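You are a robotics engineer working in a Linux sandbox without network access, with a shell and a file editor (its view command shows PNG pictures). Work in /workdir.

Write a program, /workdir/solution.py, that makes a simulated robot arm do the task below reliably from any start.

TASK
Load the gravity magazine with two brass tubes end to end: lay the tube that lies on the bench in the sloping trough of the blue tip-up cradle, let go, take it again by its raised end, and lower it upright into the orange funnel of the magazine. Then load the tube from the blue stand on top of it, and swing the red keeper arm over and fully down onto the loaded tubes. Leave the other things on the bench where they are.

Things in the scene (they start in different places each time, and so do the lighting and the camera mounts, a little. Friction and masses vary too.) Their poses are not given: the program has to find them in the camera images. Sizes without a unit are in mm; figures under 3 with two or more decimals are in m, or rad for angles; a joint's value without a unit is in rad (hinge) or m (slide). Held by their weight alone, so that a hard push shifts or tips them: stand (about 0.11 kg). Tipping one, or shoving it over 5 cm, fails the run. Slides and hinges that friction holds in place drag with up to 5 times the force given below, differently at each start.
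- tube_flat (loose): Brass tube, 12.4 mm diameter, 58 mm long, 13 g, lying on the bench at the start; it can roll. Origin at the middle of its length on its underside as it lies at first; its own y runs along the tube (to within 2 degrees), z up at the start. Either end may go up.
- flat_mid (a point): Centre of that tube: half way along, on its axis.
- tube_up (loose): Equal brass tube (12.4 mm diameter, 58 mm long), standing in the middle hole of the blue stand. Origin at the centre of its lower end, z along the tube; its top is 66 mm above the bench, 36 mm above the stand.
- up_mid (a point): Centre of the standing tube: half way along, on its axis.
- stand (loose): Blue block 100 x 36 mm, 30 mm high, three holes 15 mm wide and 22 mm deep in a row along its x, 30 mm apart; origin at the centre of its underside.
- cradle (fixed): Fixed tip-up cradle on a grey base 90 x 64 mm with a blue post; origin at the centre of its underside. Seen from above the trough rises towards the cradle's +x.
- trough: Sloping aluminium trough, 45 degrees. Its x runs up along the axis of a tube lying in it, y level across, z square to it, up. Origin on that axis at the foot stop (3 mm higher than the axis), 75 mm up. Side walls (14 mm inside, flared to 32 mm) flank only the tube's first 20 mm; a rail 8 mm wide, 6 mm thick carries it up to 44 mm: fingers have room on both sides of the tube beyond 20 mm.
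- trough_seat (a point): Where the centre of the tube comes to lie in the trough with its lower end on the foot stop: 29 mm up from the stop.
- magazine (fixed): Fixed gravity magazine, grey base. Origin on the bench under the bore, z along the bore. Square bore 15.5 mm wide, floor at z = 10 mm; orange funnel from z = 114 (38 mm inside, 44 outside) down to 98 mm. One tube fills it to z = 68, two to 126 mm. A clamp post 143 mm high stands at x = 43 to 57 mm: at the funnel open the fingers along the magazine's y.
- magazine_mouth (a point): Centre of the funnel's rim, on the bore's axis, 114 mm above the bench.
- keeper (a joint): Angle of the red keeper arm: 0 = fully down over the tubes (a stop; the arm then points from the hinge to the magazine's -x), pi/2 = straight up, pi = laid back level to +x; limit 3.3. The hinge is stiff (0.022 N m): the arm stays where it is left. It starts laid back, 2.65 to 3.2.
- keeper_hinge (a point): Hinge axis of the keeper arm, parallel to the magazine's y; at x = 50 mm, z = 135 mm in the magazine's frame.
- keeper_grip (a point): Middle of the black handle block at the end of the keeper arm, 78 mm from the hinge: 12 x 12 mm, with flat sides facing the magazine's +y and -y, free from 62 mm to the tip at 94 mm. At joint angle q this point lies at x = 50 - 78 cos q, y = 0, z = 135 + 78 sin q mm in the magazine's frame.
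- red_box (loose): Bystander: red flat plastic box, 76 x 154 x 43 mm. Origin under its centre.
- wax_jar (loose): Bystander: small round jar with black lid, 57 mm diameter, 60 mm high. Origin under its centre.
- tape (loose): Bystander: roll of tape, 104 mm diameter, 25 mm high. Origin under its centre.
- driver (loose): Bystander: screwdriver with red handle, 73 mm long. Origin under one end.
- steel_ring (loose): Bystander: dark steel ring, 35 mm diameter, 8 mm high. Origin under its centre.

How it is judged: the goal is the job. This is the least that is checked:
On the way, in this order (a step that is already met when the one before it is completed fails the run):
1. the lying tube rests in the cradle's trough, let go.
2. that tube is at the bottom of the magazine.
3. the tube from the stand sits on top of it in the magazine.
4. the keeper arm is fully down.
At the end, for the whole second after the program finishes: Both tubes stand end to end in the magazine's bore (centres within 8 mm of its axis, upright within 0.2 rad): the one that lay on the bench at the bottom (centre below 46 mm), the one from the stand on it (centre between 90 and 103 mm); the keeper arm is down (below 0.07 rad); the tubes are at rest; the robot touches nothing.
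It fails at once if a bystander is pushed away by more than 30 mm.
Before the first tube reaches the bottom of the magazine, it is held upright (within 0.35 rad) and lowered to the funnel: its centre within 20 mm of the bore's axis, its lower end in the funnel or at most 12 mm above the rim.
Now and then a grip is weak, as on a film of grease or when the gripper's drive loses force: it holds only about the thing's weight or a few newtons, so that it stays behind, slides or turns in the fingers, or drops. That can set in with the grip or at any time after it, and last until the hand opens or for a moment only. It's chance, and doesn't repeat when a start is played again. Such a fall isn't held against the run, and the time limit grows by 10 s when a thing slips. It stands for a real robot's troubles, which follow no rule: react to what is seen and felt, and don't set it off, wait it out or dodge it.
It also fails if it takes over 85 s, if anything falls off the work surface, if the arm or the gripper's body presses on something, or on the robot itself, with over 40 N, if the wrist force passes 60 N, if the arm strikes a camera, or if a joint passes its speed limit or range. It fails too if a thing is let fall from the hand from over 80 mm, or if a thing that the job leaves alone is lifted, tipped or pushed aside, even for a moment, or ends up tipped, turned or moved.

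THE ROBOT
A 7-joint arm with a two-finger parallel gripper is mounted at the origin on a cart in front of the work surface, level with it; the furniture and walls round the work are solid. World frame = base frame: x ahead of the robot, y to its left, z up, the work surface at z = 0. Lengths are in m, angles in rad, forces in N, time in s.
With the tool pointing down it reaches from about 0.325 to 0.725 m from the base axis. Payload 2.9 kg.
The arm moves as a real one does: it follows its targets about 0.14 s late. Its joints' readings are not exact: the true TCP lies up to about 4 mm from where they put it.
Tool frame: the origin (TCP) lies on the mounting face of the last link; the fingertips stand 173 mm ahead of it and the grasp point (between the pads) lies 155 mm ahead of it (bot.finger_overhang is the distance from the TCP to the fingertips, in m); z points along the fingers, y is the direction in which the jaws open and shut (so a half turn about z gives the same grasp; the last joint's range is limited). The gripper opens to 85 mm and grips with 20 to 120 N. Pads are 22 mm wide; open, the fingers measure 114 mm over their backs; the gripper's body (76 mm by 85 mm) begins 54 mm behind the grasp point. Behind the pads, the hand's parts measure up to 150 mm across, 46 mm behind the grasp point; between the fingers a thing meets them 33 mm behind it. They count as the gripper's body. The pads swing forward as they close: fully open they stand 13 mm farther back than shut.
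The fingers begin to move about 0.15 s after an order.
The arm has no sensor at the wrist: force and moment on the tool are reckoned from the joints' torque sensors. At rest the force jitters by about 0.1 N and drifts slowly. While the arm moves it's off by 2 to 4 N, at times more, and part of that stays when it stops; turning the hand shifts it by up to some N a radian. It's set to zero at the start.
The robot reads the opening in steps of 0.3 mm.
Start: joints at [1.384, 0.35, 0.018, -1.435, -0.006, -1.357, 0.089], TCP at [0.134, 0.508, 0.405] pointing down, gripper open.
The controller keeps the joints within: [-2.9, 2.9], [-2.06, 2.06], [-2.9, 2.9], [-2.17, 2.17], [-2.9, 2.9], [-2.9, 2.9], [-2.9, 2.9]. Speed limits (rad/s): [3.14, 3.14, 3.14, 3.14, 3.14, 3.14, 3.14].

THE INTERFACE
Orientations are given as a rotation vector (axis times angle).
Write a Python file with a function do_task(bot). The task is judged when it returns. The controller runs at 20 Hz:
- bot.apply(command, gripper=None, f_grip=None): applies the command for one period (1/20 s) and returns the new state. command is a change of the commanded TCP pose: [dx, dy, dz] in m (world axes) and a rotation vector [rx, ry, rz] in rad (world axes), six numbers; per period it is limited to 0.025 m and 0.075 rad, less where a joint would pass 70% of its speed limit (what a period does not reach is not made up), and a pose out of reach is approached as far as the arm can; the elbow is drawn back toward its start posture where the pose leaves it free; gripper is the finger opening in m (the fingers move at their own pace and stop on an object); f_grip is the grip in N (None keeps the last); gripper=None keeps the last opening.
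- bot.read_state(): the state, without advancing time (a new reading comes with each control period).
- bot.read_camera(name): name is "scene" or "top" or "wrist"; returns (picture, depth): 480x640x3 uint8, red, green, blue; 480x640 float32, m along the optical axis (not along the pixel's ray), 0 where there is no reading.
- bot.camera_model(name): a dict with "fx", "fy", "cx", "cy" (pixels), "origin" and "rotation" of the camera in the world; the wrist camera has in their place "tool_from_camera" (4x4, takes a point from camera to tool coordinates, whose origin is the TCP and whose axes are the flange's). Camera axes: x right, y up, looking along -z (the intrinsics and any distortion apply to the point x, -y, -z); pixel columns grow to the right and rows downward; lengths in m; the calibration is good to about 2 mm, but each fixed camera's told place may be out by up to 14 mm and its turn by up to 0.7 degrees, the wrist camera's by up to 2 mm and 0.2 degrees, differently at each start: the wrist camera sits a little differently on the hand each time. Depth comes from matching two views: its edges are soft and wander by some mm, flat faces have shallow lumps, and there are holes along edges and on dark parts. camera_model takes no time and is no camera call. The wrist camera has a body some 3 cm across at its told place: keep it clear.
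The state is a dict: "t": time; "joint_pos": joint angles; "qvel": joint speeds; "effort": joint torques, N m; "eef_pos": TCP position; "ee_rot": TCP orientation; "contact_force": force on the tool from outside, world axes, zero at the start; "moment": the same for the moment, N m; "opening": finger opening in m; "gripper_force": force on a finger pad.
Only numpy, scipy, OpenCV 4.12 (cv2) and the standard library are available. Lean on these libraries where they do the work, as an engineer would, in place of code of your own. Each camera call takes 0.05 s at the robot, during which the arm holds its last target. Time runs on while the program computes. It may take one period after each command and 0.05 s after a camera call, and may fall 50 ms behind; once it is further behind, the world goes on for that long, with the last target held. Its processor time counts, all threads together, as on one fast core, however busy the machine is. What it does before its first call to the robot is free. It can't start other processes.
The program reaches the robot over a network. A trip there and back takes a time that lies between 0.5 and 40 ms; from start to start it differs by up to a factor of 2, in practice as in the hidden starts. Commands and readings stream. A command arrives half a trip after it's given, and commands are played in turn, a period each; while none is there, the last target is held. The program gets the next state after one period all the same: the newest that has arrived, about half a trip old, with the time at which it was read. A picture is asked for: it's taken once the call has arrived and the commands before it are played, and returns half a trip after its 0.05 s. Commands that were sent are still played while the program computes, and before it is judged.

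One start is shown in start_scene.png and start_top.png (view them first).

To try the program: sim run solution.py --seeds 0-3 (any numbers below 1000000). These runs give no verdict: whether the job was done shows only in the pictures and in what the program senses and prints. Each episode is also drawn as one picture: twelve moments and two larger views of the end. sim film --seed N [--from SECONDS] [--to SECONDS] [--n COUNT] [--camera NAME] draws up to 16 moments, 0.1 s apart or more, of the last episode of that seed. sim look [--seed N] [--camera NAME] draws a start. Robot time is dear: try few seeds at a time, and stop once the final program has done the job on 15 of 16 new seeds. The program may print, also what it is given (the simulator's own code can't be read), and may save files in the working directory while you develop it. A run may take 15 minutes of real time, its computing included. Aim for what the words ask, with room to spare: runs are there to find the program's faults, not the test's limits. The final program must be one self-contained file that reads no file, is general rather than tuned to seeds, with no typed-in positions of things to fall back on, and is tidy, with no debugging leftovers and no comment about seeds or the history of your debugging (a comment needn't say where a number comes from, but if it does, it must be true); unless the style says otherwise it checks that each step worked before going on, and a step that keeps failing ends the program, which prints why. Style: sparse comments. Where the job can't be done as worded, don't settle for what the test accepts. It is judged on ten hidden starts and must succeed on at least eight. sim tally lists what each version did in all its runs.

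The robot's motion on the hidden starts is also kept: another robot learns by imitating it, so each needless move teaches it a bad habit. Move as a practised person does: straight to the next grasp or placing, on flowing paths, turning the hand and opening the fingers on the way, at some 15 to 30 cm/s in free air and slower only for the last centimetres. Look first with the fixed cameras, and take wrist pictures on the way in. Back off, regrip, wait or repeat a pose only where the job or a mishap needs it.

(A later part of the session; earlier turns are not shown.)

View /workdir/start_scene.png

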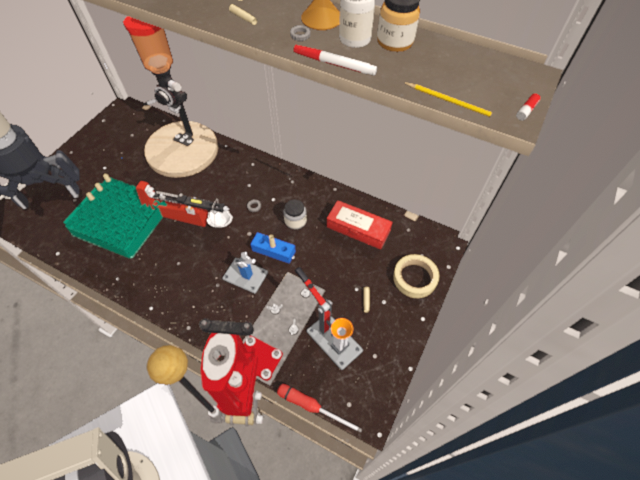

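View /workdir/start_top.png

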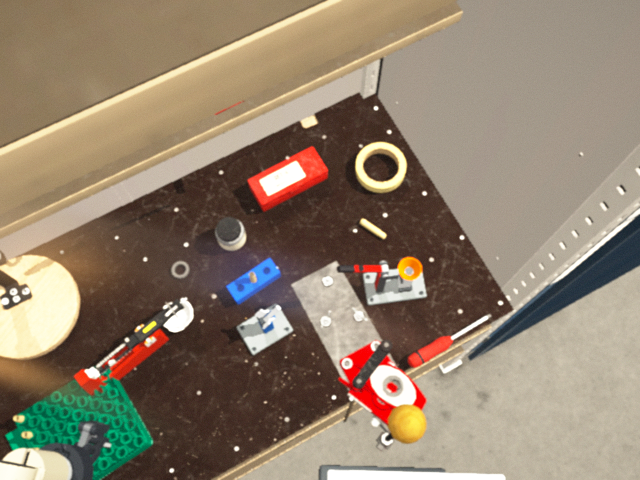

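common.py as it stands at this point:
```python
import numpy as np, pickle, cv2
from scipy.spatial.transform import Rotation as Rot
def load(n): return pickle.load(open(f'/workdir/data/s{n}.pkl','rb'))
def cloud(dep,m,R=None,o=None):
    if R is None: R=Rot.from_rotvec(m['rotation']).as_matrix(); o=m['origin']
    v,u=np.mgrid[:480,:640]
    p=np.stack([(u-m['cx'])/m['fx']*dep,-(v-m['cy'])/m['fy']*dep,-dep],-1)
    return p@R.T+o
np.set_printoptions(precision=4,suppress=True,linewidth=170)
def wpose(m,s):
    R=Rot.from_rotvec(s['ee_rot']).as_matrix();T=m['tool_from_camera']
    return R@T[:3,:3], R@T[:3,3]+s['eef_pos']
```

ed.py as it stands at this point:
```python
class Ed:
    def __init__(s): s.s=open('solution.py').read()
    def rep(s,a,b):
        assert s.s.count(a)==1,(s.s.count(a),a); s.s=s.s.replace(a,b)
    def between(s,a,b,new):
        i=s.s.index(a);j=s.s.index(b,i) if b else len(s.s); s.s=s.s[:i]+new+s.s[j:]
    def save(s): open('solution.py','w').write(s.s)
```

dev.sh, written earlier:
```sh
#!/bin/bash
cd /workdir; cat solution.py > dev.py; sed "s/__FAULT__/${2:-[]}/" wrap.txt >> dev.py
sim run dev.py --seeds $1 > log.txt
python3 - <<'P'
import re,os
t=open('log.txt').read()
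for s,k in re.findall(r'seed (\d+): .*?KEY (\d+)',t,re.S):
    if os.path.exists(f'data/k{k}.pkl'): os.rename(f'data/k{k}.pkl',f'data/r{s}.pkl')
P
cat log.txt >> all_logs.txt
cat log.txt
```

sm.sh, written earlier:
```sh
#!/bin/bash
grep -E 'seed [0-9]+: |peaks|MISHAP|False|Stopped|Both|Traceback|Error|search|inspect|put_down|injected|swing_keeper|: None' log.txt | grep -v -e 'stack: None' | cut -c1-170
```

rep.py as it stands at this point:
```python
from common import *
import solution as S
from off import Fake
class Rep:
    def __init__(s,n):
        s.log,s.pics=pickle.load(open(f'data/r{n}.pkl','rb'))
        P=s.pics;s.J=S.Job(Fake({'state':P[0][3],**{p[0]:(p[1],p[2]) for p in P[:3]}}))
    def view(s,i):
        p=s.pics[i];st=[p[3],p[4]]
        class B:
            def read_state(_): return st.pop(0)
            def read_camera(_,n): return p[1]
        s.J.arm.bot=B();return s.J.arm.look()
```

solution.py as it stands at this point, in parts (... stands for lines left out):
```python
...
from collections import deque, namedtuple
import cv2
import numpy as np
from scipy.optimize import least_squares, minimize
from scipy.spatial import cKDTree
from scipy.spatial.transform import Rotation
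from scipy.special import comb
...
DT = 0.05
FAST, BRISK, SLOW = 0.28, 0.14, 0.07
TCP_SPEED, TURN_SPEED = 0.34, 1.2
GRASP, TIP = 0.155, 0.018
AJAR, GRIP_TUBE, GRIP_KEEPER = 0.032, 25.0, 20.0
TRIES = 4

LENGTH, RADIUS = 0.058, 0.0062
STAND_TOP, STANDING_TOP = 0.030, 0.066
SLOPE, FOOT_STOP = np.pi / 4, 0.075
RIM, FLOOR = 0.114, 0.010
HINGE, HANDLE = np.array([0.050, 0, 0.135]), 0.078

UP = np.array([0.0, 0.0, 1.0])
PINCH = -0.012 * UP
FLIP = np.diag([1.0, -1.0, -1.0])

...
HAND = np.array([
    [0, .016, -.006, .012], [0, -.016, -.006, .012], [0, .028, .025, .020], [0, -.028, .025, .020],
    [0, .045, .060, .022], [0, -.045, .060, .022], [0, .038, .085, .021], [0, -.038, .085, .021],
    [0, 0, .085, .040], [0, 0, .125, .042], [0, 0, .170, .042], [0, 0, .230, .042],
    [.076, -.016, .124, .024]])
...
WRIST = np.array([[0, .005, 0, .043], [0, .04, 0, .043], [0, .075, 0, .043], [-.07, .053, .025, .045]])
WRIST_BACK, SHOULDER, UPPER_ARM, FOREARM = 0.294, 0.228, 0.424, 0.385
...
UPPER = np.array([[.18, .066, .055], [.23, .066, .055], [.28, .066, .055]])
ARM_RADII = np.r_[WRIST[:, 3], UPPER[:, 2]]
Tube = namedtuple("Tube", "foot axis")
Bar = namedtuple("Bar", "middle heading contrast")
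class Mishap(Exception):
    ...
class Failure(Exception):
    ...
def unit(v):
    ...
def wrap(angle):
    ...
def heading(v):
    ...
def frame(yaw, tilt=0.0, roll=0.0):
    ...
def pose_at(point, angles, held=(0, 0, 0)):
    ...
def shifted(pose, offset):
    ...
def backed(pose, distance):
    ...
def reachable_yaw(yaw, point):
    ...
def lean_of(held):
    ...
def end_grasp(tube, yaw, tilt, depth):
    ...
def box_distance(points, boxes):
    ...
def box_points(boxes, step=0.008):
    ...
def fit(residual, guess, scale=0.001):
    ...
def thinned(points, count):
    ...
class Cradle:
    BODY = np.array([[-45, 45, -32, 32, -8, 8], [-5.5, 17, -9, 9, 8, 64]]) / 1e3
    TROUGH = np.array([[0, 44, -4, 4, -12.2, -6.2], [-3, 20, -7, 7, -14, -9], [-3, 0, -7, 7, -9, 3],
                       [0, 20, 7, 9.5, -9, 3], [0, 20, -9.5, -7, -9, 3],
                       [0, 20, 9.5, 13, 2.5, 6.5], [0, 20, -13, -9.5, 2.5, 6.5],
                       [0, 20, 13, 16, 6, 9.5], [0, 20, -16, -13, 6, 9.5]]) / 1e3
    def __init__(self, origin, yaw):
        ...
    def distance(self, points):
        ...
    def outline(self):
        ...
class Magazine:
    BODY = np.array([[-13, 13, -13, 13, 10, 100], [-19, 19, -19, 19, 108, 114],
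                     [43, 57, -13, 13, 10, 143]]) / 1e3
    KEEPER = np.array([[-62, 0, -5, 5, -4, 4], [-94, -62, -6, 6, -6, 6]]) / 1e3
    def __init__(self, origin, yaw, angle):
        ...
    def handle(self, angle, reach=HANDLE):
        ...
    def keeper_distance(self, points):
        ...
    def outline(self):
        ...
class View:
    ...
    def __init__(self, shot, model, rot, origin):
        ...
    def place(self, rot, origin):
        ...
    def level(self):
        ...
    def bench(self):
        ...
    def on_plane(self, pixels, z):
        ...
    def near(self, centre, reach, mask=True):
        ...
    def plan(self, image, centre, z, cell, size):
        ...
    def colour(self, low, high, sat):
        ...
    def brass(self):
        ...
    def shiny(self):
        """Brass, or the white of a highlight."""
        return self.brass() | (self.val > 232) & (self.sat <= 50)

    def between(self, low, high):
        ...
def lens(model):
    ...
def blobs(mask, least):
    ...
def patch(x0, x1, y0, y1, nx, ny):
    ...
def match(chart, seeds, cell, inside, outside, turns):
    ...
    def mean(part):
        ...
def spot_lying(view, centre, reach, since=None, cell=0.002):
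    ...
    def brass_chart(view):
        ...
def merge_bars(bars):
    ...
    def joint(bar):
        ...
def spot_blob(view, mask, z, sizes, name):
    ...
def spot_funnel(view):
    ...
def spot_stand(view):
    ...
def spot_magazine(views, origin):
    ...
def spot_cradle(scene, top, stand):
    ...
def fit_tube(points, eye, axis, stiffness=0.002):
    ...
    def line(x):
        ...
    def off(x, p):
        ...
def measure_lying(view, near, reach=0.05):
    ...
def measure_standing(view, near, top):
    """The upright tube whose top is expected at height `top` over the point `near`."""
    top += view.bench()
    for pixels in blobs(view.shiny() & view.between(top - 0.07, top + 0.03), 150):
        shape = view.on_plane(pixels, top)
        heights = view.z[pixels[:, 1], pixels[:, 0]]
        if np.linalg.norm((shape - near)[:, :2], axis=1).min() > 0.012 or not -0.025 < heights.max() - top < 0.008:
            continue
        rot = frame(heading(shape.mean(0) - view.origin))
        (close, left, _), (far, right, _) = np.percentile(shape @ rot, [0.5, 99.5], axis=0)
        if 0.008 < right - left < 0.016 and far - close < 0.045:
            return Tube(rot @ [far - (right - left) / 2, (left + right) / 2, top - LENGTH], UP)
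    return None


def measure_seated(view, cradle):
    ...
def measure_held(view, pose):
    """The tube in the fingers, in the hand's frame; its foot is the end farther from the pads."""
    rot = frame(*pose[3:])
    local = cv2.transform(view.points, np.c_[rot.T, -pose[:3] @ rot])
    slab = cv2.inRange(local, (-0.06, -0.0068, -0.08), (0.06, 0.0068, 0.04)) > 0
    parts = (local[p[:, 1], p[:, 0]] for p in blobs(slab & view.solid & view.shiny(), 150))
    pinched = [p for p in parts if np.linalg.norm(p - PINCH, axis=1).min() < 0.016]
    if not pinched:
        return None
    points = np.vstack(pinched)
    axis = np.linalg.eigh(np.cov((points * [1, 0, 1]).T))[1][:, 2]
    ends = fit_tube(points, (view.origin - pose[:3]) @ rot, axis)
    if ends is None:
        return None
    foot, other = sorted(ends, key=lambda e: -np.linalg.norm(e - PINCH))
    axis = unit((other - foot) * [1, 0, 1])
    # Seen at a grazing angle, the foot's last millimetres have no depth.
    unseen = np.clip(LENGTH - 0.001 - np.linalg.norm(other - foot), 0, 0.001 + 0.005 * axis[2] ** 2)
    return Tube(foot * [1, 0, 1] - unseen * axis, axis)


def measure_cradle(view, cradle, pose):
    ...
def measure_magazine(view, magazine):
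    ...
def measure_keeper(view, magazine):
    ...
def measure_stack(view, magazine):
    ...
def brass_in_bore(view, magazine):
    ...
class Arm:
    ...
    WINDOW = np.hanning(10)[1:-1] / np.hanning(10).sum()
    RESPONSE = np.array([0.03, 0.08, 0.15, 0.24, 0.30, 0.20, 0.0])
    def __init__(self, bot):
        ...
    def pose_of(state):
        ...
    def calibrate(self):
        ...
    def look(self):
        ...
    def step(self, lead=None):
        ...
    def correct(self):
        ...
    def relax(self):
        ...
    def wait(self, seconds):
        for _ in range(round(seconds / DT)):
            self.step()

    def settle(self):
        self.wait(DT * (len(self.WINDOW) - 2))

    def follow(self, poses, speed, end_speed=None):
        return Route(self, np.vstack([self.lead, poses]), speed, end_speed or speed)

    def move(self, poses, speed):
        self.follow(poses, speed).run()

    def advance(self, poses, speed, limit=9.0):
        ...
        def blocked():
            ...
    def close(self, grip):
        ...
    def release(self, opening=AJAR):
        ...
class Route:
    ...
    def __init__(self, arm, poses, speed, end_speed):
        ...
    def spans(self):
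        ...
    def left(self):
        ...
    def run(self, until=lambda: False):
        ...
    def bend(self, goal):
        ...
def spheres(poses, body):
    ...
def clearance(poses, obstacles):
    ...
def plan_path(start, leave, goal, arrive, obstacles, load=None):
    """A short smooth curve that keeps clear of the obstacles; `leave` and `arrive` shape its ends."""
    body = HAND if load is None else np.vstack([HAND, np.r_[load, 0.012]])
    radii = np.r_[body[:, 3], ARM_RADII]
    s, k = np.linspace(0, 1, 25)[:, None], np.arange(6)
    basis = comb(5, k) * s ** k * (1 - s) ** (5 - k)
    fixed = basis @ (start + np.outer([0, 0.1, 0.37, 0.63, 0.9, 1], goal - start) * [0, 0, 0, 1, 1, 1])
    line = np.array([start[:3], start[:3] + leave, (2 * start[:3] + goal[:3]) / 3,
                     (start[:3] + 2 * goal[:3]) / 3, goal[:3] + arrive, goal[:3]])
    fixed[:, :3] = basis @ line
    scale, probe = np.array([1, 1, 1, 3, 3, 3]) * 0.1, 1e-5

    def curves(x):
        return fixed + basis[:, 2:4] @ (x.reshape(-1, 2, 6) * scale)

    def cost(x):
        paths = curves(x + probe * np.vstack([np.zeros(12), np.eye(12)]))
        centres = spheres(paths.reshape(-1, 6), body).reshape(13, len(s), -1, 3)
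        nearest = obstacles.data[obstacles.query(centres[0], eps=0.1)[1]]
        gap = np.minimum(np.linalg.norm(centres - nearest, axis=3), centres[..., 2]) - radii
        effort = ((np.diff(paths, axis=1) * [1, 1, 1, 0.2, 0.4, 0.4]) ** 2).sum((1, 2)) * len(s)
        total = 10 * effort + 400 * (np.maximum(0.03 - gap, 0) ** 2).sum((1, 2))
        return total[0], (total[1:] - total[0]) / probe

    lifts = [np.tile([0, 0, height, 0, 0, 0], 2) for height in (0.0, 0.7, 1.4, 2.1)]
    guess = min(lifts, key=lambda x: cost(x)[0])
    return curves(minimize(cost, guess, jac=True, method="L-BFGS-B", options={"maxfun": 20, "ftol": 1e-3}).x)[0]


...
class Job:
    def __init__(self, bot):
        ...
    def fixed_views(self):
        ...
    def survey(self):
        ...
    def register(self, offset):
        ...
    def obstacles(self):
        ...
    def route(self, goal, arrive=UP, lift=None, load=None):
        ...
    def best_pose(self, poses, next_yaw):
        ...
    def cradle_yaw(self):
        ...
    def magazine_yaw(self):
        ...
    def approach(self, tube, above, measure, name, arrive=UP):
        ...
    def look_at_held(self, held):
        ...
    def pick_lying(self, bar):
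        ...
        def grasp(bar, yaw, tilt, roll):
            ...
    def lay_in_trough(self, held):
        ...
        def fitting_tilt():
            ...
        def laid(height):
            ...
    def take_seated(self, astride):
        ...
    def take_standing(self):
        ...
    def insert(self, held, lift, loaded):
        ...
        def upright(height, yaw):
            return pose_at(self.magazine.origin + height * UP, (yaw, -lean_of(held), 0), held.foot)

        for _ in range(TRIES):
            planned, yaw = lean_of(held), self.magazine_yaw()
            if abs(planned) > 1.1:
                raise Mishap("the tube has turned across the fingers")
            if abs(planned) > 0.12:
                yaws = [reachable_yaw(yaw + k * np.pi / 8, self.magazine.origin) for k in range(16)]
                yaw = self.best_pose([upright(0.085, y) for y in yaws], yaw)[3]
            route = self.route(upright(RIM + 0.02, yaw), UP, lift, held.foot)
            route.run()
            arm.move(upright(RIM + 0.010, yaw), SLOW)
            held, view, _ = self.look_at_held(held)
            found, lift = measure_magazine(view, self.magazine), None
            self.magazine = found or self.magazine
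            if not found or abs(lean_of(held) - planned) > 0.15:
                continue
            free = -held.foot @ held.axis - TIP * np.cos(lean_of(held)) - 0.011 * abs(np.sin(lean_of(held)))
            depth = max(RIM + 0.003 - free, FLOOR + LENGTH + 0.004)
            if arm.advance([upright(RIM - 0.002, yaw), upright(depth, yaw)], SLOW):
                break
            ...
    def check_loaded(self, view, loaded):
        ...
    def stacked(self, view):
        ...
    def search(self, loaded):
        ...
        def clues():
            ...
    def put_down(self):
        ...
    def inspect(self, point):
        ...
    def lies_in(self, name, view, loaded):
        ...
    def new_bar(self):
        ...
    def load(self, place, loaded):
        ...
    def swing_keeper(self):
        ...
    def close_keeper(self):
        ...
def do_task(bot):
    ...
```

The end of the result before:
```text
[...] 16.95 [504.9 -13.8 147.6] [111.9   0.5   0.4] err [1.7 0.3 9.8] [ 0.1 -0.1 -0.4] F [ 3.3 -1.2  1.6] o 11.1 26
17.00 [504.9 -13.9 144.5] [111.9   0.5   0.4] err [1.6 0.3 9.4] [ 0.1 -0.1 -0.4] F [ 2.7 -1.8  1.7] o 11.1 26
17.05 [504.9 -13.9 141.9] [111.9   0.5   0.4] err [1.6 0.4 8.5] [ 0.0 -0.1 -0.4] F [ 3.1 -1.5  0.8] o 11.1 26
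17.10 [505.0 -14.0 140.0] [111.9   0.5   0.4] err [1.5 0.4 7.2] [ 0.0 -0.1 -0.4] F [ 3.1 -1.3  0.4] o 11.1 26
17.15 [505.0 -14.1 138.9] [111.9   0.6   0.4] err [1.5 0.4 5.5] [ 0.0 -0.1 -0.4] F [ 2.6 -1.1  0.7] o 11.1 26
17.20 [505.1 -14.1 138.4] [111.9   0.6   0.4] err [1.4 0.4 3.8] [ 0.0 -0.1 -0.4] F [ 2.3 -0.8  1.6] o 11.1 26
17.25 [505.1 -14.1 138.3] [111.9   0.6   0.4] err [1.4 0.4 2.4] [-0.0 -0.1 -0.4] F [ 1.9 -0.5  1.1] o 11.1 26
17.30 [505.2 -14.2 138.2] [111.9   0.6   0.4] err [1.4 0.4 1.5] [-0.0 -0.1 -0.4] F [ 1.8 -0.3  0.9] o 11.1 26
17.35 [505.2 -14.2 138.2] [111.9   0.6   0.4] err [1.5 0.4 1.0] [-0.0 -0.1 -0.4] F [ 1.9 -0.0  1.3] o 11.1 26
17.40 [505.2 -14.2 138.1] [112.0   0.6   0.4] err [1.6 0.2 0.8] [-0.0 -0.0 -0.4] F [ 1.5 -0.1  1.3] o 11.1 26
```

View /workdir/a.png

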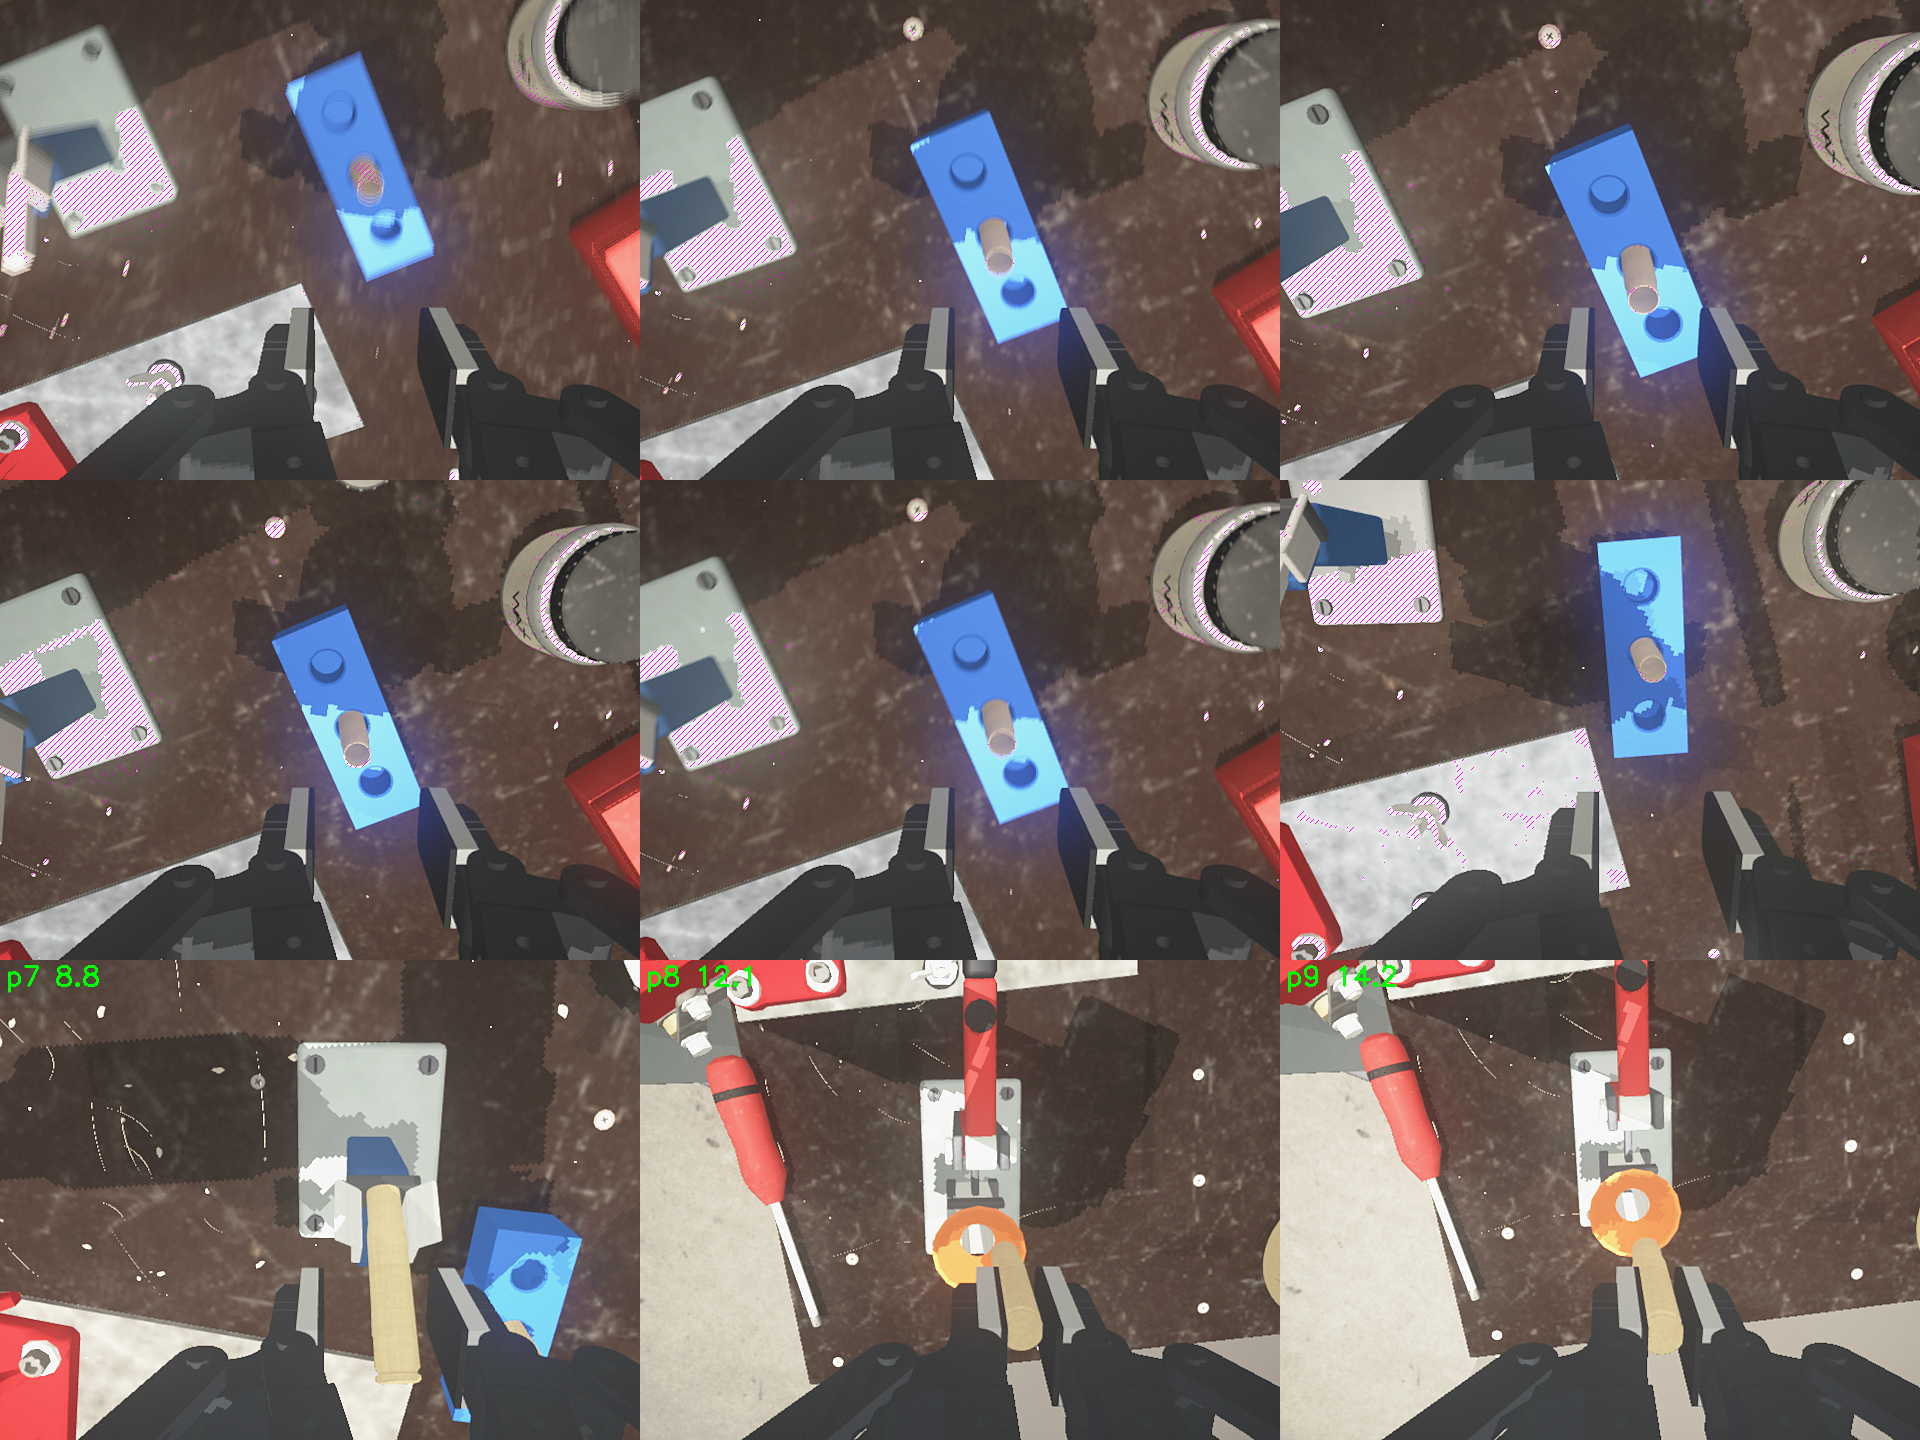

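```bash
cd /workdir; cat > plot.py <<'E'
from common import *
import solution as S,sys
rows=[]
for n in sys.argv[1:]:
    log,pics=pickle.load(open(f'data/r{n}.pkl','rb'))
    s0=pics[0][3];p=s0['eef_pos'].copy();R=Rot.from_rotvec(s0['ee_rot']);A=[];B=[];T=[];F=[]
    for c,g,s in log:
        p=p+c[:3];R=Rot.from_rotvec(c[3:])*R
        A.append(S.Arm.pose_of({'eef_pos':p,'ee_rot':R.as_rotvec()}));B.append(S.Arm.pose_of(s));T.append(s['t'])
    A,B,T=map(np.array,(A,B,T))
    k=np.nonzero((np.linalg.norm(B[:,:2]-[.505,0],axis=1)<.06)&(B[:,2]<.16))[0]
    for i in [k[0]]+[b for a,b in zip(k,k[1:]) if b-a>10][:1]:
        im=np.zeros((240,480,3),np.uint8);sl=slice(i-30,i+14);ref=A[i+6]+[.002,-.001,0,0,0,0]
        for y in range(-20,21,5): cv2.line(im,(0,120+y*6),(480,120+y*6),(50,50,50))
        cv2.line(im,(int(1.6*200),0),(int(1.6*200),240),(90,90,90));cv2.putText(im,n,(5,15),0,.5,(255,255,255))
        for D,cols in((A+[.002,-.001,0,0,0,0],[(0,0,120),(0,120,0)]),(B,[(80,80,255),(80,255,80)])):
            for ax in(0,1): cv2.polylines(im,[np.c_[(T[sl]-T[i]+1.6)*200,120-(D[sl,ax]-ref[ax])*6000].astype(np.int32)],False,cols[ax])
        rows.append(im)
while len(rows)%4: rows.append(im*0)
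cv2.imwrite('a.png',np.vstack([np.hstack(rows[i:i+4]) for i in range(0,len(rows),4)]))
E
python3 plot.py 7 11 12 13 14 15 16 17 18 8
```

View /workdir/a.png

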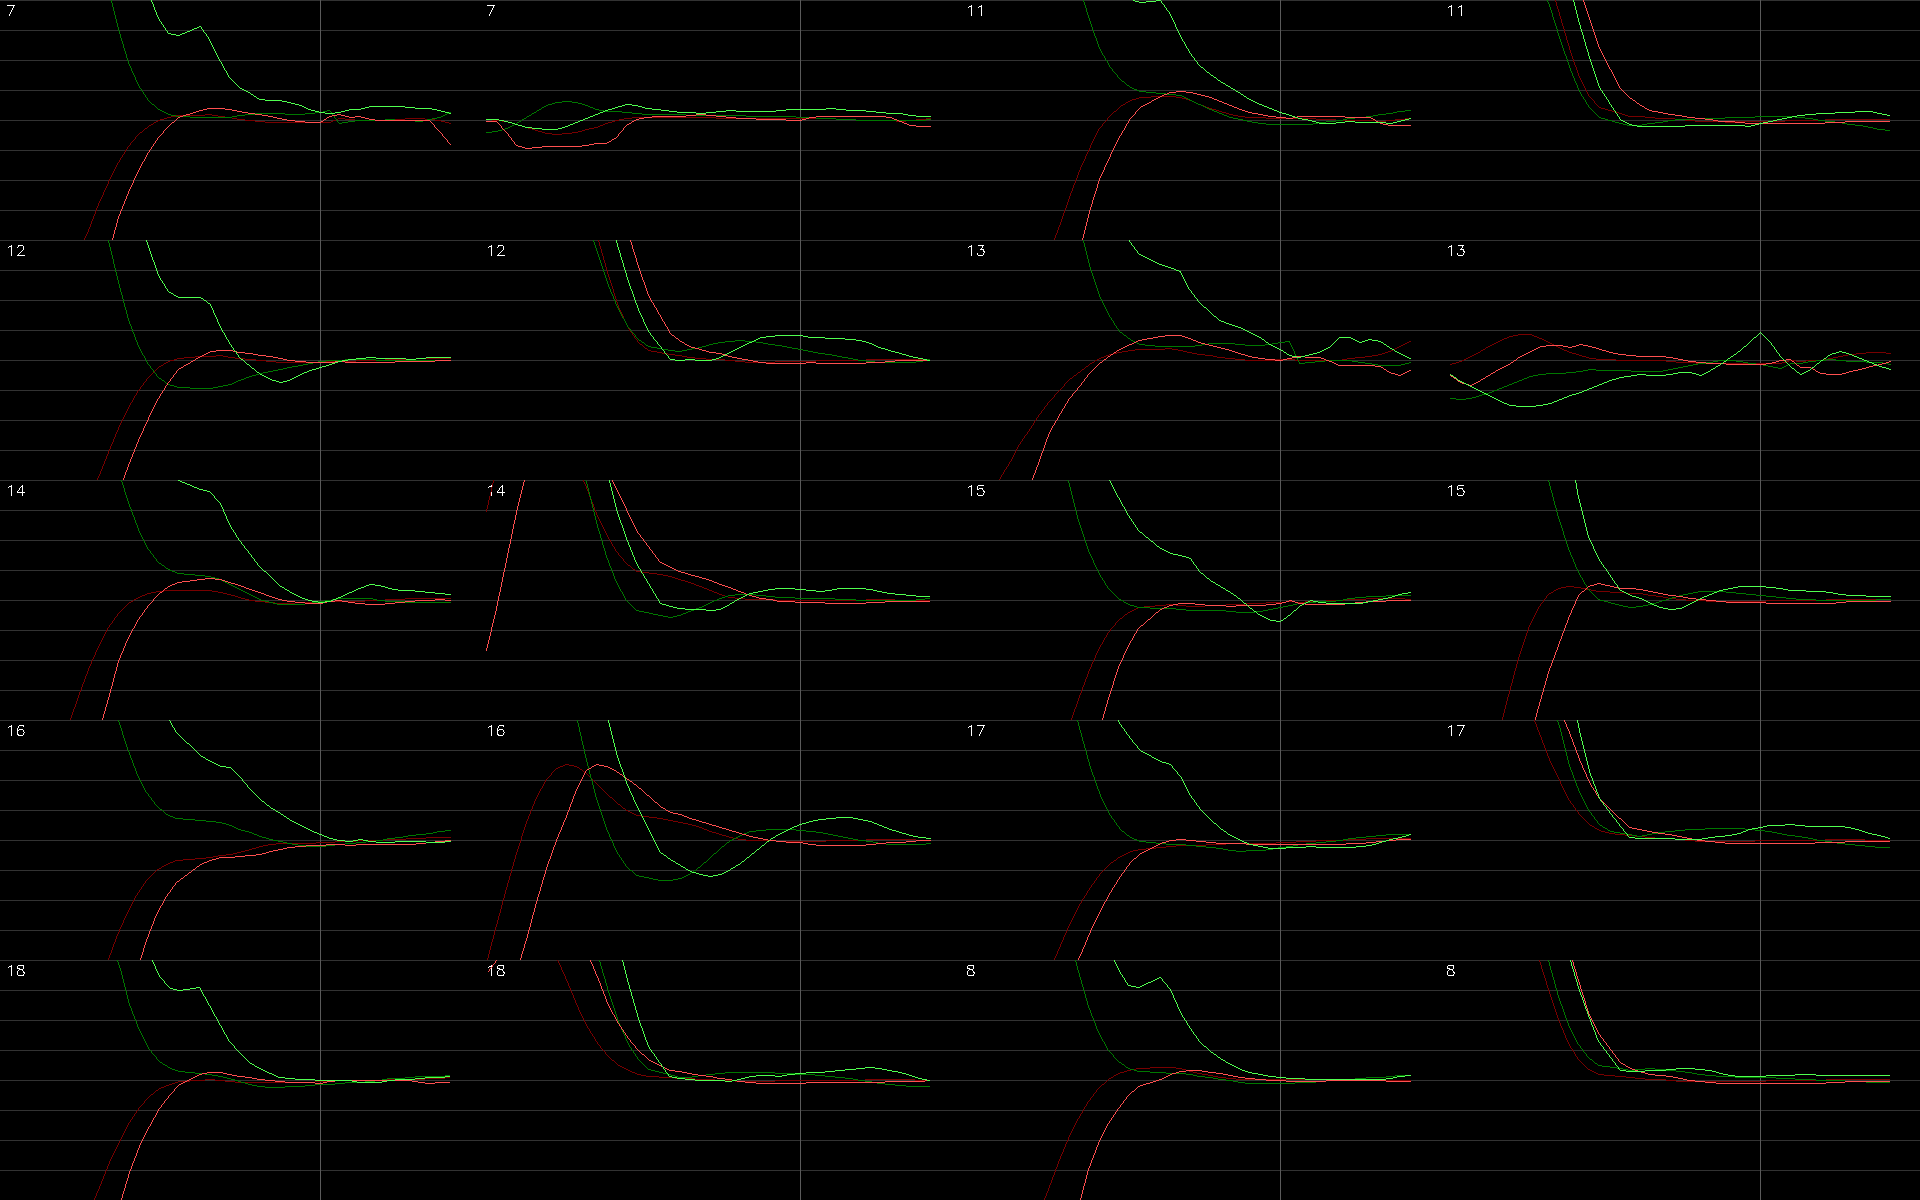

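```bash
cd /workdir; python3 - <<'E'
from ed import Ed
e=Ed()
e.rep('''        """Brass, or the white of a highlight."""
        return self.brass() | (self.val > 232) & (self.sat <= 50)''','''        """Brass, also where glare or a highlight has bleached it."""
        return (self.colour(5, 40, 22) & (self.val > 110) | (self.val > 232) & (self.sat < 50)) & (self.sat < 135)''')
e.rep("    for pixels in blobs(view.shiny() & view.between(top - 0.07, top + 0.03), 150):",
"    not_blue = cv2.subtract(view.rgb[..., 2], view.rgb[..., 0]) < 15\n    for pixels in blobs(not_blue & (view.val > 110) & view.between(top - 0.058, top + 0.03), 150):")
e.rep("(-0.06, -0.0068, -0.08), (0.06, 0.0068, 0.04)","(-0.06, -0.0055, -0.08), (0.06, 0.0055, 0.04)")
e.rep("[0, 0.1, 0.37, 0.63, 0.9, 1]","[0, 0.1, 0.5, 0.9, 1, 1]")
e.rep('''            return pose_at(self.magazine.origin + height * UP, (yaw, -lean_of(held), 0), held.foot)
''','''            tilt = np.clip(lean_of(held), -0.03, 0.03) - lean_of(held)
            return pose_at(self.magazine.origin + height * UP, (yaw, tilt, 0), held.foot)
''')
e.rep('''            if arm.advance([upright(RIM - 0.002, yaw), upright(depth, yaw)], SLOW):
''','''            arm.move([upright(RIM, yaw), upright(THROAT + 0.006, yaw)], SLOW)
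            arm.centre(held.foot)
            if arm.advance(upright(min(depth, THROAT), yaw), SLOW):
''')
e.rep("RIM, FLOOR = 0.114, 0.010","RIM, THROAT, FLOOR = 0.114, 0.098, 0.010")
e.rep('''    def follow(self''','''    def centre(self, held, tolerance=0.001):
        """Hold the lead until the hand's point `held` has caught up with it sideways."""
        goal, calm = self.lead[:3] + frame(*self.lead[3:]) @ held, 0
        for _ in range(14):
            pose = self.pose_of(self.state)
            calm = calm + 1 if np.linalg.norm((pose[:3] + frame(*pose[3:]) @ held - goal)[:2]) < tolerance else 0
            if calm == 2:
                break
            self.step()

    def follow(self''')
e.save()
E
cat > chk.py <<'E'
from rep import *
import sys
for n in sys.argv[1:]:
  r=Rep(n);J=r.J;out=[]
  for i in range(3,len(r.pics)):
    if r.pics[i][0]!='wrist': continue
    v,p=r.view(i)
    if r.pics[i][3]['opening']<.013 and r.pics[i][3]['t']<23:
        h=S.measure_held(v,p);out.append(f"h{i}:{h and (h.foot[::2]*1e3).round(1)},{h and round(np.degrees(S.lean_of(h)))}")
    elif np.linalg.norm(p[:2]-J.stand[:2])<.08:
        s=S.measure_standing(v,J.stand,.066);out.append(f"s{i}:{s and (s.foot[:2]*1e3).round(1)}")
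    l=S.measure_lying(v,J.bars[0].middle if i<5 else p[:3],.05 if i<5 else .13)
    if l or i<5: out.append(f"L{i}:{l and (l.middle*1e3).round()}")
  print(n,*out)
E
python3 chk.py 2 4 5 6 7 8 10 11 12 13 14 15 16 17 18
cat > path.py <<'E'
from rep import *
import sys
ims=[]
for n in sys.argv[1:]:
    r=Rep(n);B=np.array([S.Arm.pose_of(s) for _,_,s in r.log]);T=np.array([s['t'] for _,_,s in r.log]);O=r.J.obstacles().data;O=O[(O[:,2]<.3)&(O[:,0]>.3)&(O[:,0]<.66)&(O[:,1]<.4)&(O[:,1]>-.08)]
    im=np.zeros((480,1800,3),np.uint8);col=cv2.applyColorMap(np.linspace(30,255,len(B)).astype(np.uint8)[:,None],cv2.COLORMAP_TURBO)[:,0]
    for f in (lambda P:np.c_[(.52-P[:,1])*900,(.66-P[:,0])*900],lambda P:np.c_[600+(.52-P[:,1])*900,400-P[:,2]*1200]):
        for x,y in f(O).astype(int): cv2.circle(im,(x,y),1,(70,70,70))
        for (x,y),c in zip(f(B).astype(int),col): cv2.circle(im,(x,y),2,c.tolist(),-1)
    v=np.linalg.norm(np.diff(B[:,:3],axis=0),axis=1)/np.diff(T)
    for y in (0,.1,.2,.3): cv2.line(im,(1200,int(440-y*1200)),(1800,int(440-y*1200)),(60,60,60))
    cv2.polylines(im,[np.c_[1200+T[1:]*20,440-v*1200].astype(np.int32)],False,(255,255,255));ims.append(im)
cv2.imwrite('a.png',np.vstack(ims))
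E
./dev.sh 13,15,16,19 >/dev/null; ./sm.sh; python3 path.py 13 15 16 19
```

View /workdir/a.png

```text
2 L3:[627.  95.   8.] L4:[626.  98.   9.] h5:[ 39.3 -12.6],-90 h6:[ 39.1 -12.4],-91 h8:[ -0.3 -56.5],0 s10:[506.2 302.5] h11:[ -0.1 -60. ],0 h14:None,None
4 L3:None L4:[626. 110.   8.] h5:[ 39.2 -13.2],-90 h6:[ 39.2 -13.2],-91 h8:[ -2.5 -55.2],1 s10:[502.6 313.4] h11:[ -0.3 -58.4],1
5 L3:[611.  97.   9.] L4:[610.  97.   9.] h5:[ 40.5 -12.1],-91 h6:[ 40.6 -12.3],-90 h8:[ -1.8 -55.3],0 s10:[497.5 314.6] s11:[497.4 313.8] h12:[ -0.5 -59.1],1
6 L3:[599.  83.  10.] L4:[599.  83.  10.] h5:[ 40.1 -15.4],-89 h6:[ 40.2 -15.3],-89 h8:[ -2.9 -54.6],0 s10:[510.3 314.1] s11:[510.3 314.2] h12:[  1.  -59.1],0
7 L3:[626. 104.  10.] L4:[626. 103.  10.] h5:[ 40.6 -12.1],-90 h6:[ 40.4 -12.1],-89 h8:[ -3.9 -54.3],2 h9:[ -3.6 -54.5],1 s11:[500.1 294.9] s12:[500.6 293.9] h13:[ -0.5 -59. ],0
8 L3:[591.  91.   9.] L4:[590.  92.  10.] h5:[ 36.4 -14.5],-90 h6:[ 36.3 -14.5],-90 h8:[ -1.6 -54.8],0 s10:[500.6 292.8] s11:[500.8 293.3] h12:[ -0.9 -58.9],0 h15:None,None
10 L3:[583. 101.   9.] L4:[583. 101.   9.] s6:[514.4 309.5] L6:[527. 233.   9.] L7:[527. 232.   9.] h8:[ 38.7 -14.9],-90 h9:[ 38.5 -14.9],-90 h11:[ -1.8 -55.3],0 s13:[514.9 309.7] s14:[514.9 310.2] h15:[ -0.1 -59.1],0
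11 L3:[586.  62.   9.] L4:[586.  61.   9.] h5:[39.8 -7.1],-104 h6:[39.8 -7.1],-104 h8:[ -1.5 -56.2],0 s10:[487.5 288.2] s11:[487.8 287.4] L11:[442. 190.  12.] h12:[ -1.2 -59.3],0 h15:None,None
12 L3:[600. 110.   9.] L4:[601. 110.   8.] h5:[ 41.6 -12.1],-91 h6:[ 41.9 -12.1],-91 h8:[ -1.5 -56.1],0 s10:[512.3 284.9] s11:[512.  285.2] h12:[ -0.  -58.2],0 h15:None,None
13 L3:[576.  83.   9.] L4:[576.  83.   9.] h5:[ 40.3 -12.7],-90 h6:[ 40.4 -12.6],-90 h8:[ -4.1 -55.7],3 h9:[ -1.7 -53.8],0 h10:[ -1.5 -53.8],0 s12:[497.3 293. ] s13:[497.3 293.4] h14:[ -0.8 -59.1],0 L17:[ 515. -174.   11.]
14 L3:[589.  96.   9.] L4:[588.  96.   9.] h5:[ 39.5 -12.5],-90 h6:[ 39.5 -12.3],-91 h8:[ -0.9 -56.1],0 s10:[503.2 308.7] s11:[503.4 307.5] h12:[ -5.3 -59.3],0 L16:[ 435. -109.   12.]
15 L3:[596.  73.   9.] L4:[596.  73.   9.] h5:[ 39.3 -14.4],-90 h6:[ 39.4 -14.4],-90 h8:[ -2.  -55.9],1 s10:[515. 312.] s11:[515.2 310.4] s12:[515.5 308.7] s13:[515.8 308.2] s16:[515.8 308.1] s17:[513.6 312.5] s18:[515.5 310.2] h19:[ -3.2 -59.1],0
16 L3:[610.  68.   9.] L4:[611.  68.   8.] h5:[ 40.9 -12.3],-90 h6:[ 41.1 -12.3],-90 h8:[ -1.1 -54.1],0 s10:[510.4 291.7] s11:[510.6 290.8] h12:[-10.3 -59.2],0
17 L3:[606.  94.   9.] L4:[605.  93.   9.] h5:[ 40.6 -12. ],-91 h6:[ 40.4 -11.8],-91 h8:[ -1.6 -56. ],0 s10:[487. 293.] s11:[487.  292.9] h12:[ -0.3 -59.2],0 h15:None,None
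18 L3:[614.  97.   9.] L4:[613.  97.   9.] h5:[ 40.2 -14. ],-90 h6:[ 40.1 -14. ],-90 h8:[ -1.4 -55. ],0 L9:[456. 112.  20.] s10:[490.4 295.4] s11:[490.2 294.9] h12:[ -0.2 -58.7],0 L12:[454. 116.  12.] h15:None,None
seed 13: ran (31.47 s, 0.19 s of it while the program computed)
  peaks (forces smoothed over 0.04 s; joint_speed as a share of its limit): {'wrist_N': 18.23, 'joint_speed': 0.44}
      10.62 MISHAP it slipped from the fingers
    10.62 search
    24.40 swing_keeper
    Both tubes are loaded and the keeper is down.
seed 15: ran (27.54 s, 0.23 s of it while the program computed)
  peaks (forces smoothed over 0.04 s; joint_speed as a share of its limit): {'wrist_N': 22.53, 'joint_speed': 0.45}
       5.92 p5 cradle: None
    20.45 swing_keeper
    Both tubes are loaded and the keeper is down.
seed 16: ran (27.47 s, 0.28 s of it while the program computed)
  peaks (forces smoothed over 0.04 s; joint_speed as a share of its limit): {'wrist_N': 18.37, 'joint_speed': 0.52}
    20.18 swing_keeper
    Both tubes are loaded and the keeper is down.
seed 19: ran (28.1 s, 0.22 s of it while the program computed)
  peaks (forces smoothed over 0.04 s; joint_speed as a share of its limit): {'wrist_N': 21.19, 'joint_speed': 0.41}
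       2.98 p3 lying: None
       3.23 p4 lying: None
       6.40 p6 cradle: None
    21.01 swing_keeper
    Both tubes are loaded and the keeper is down.
```

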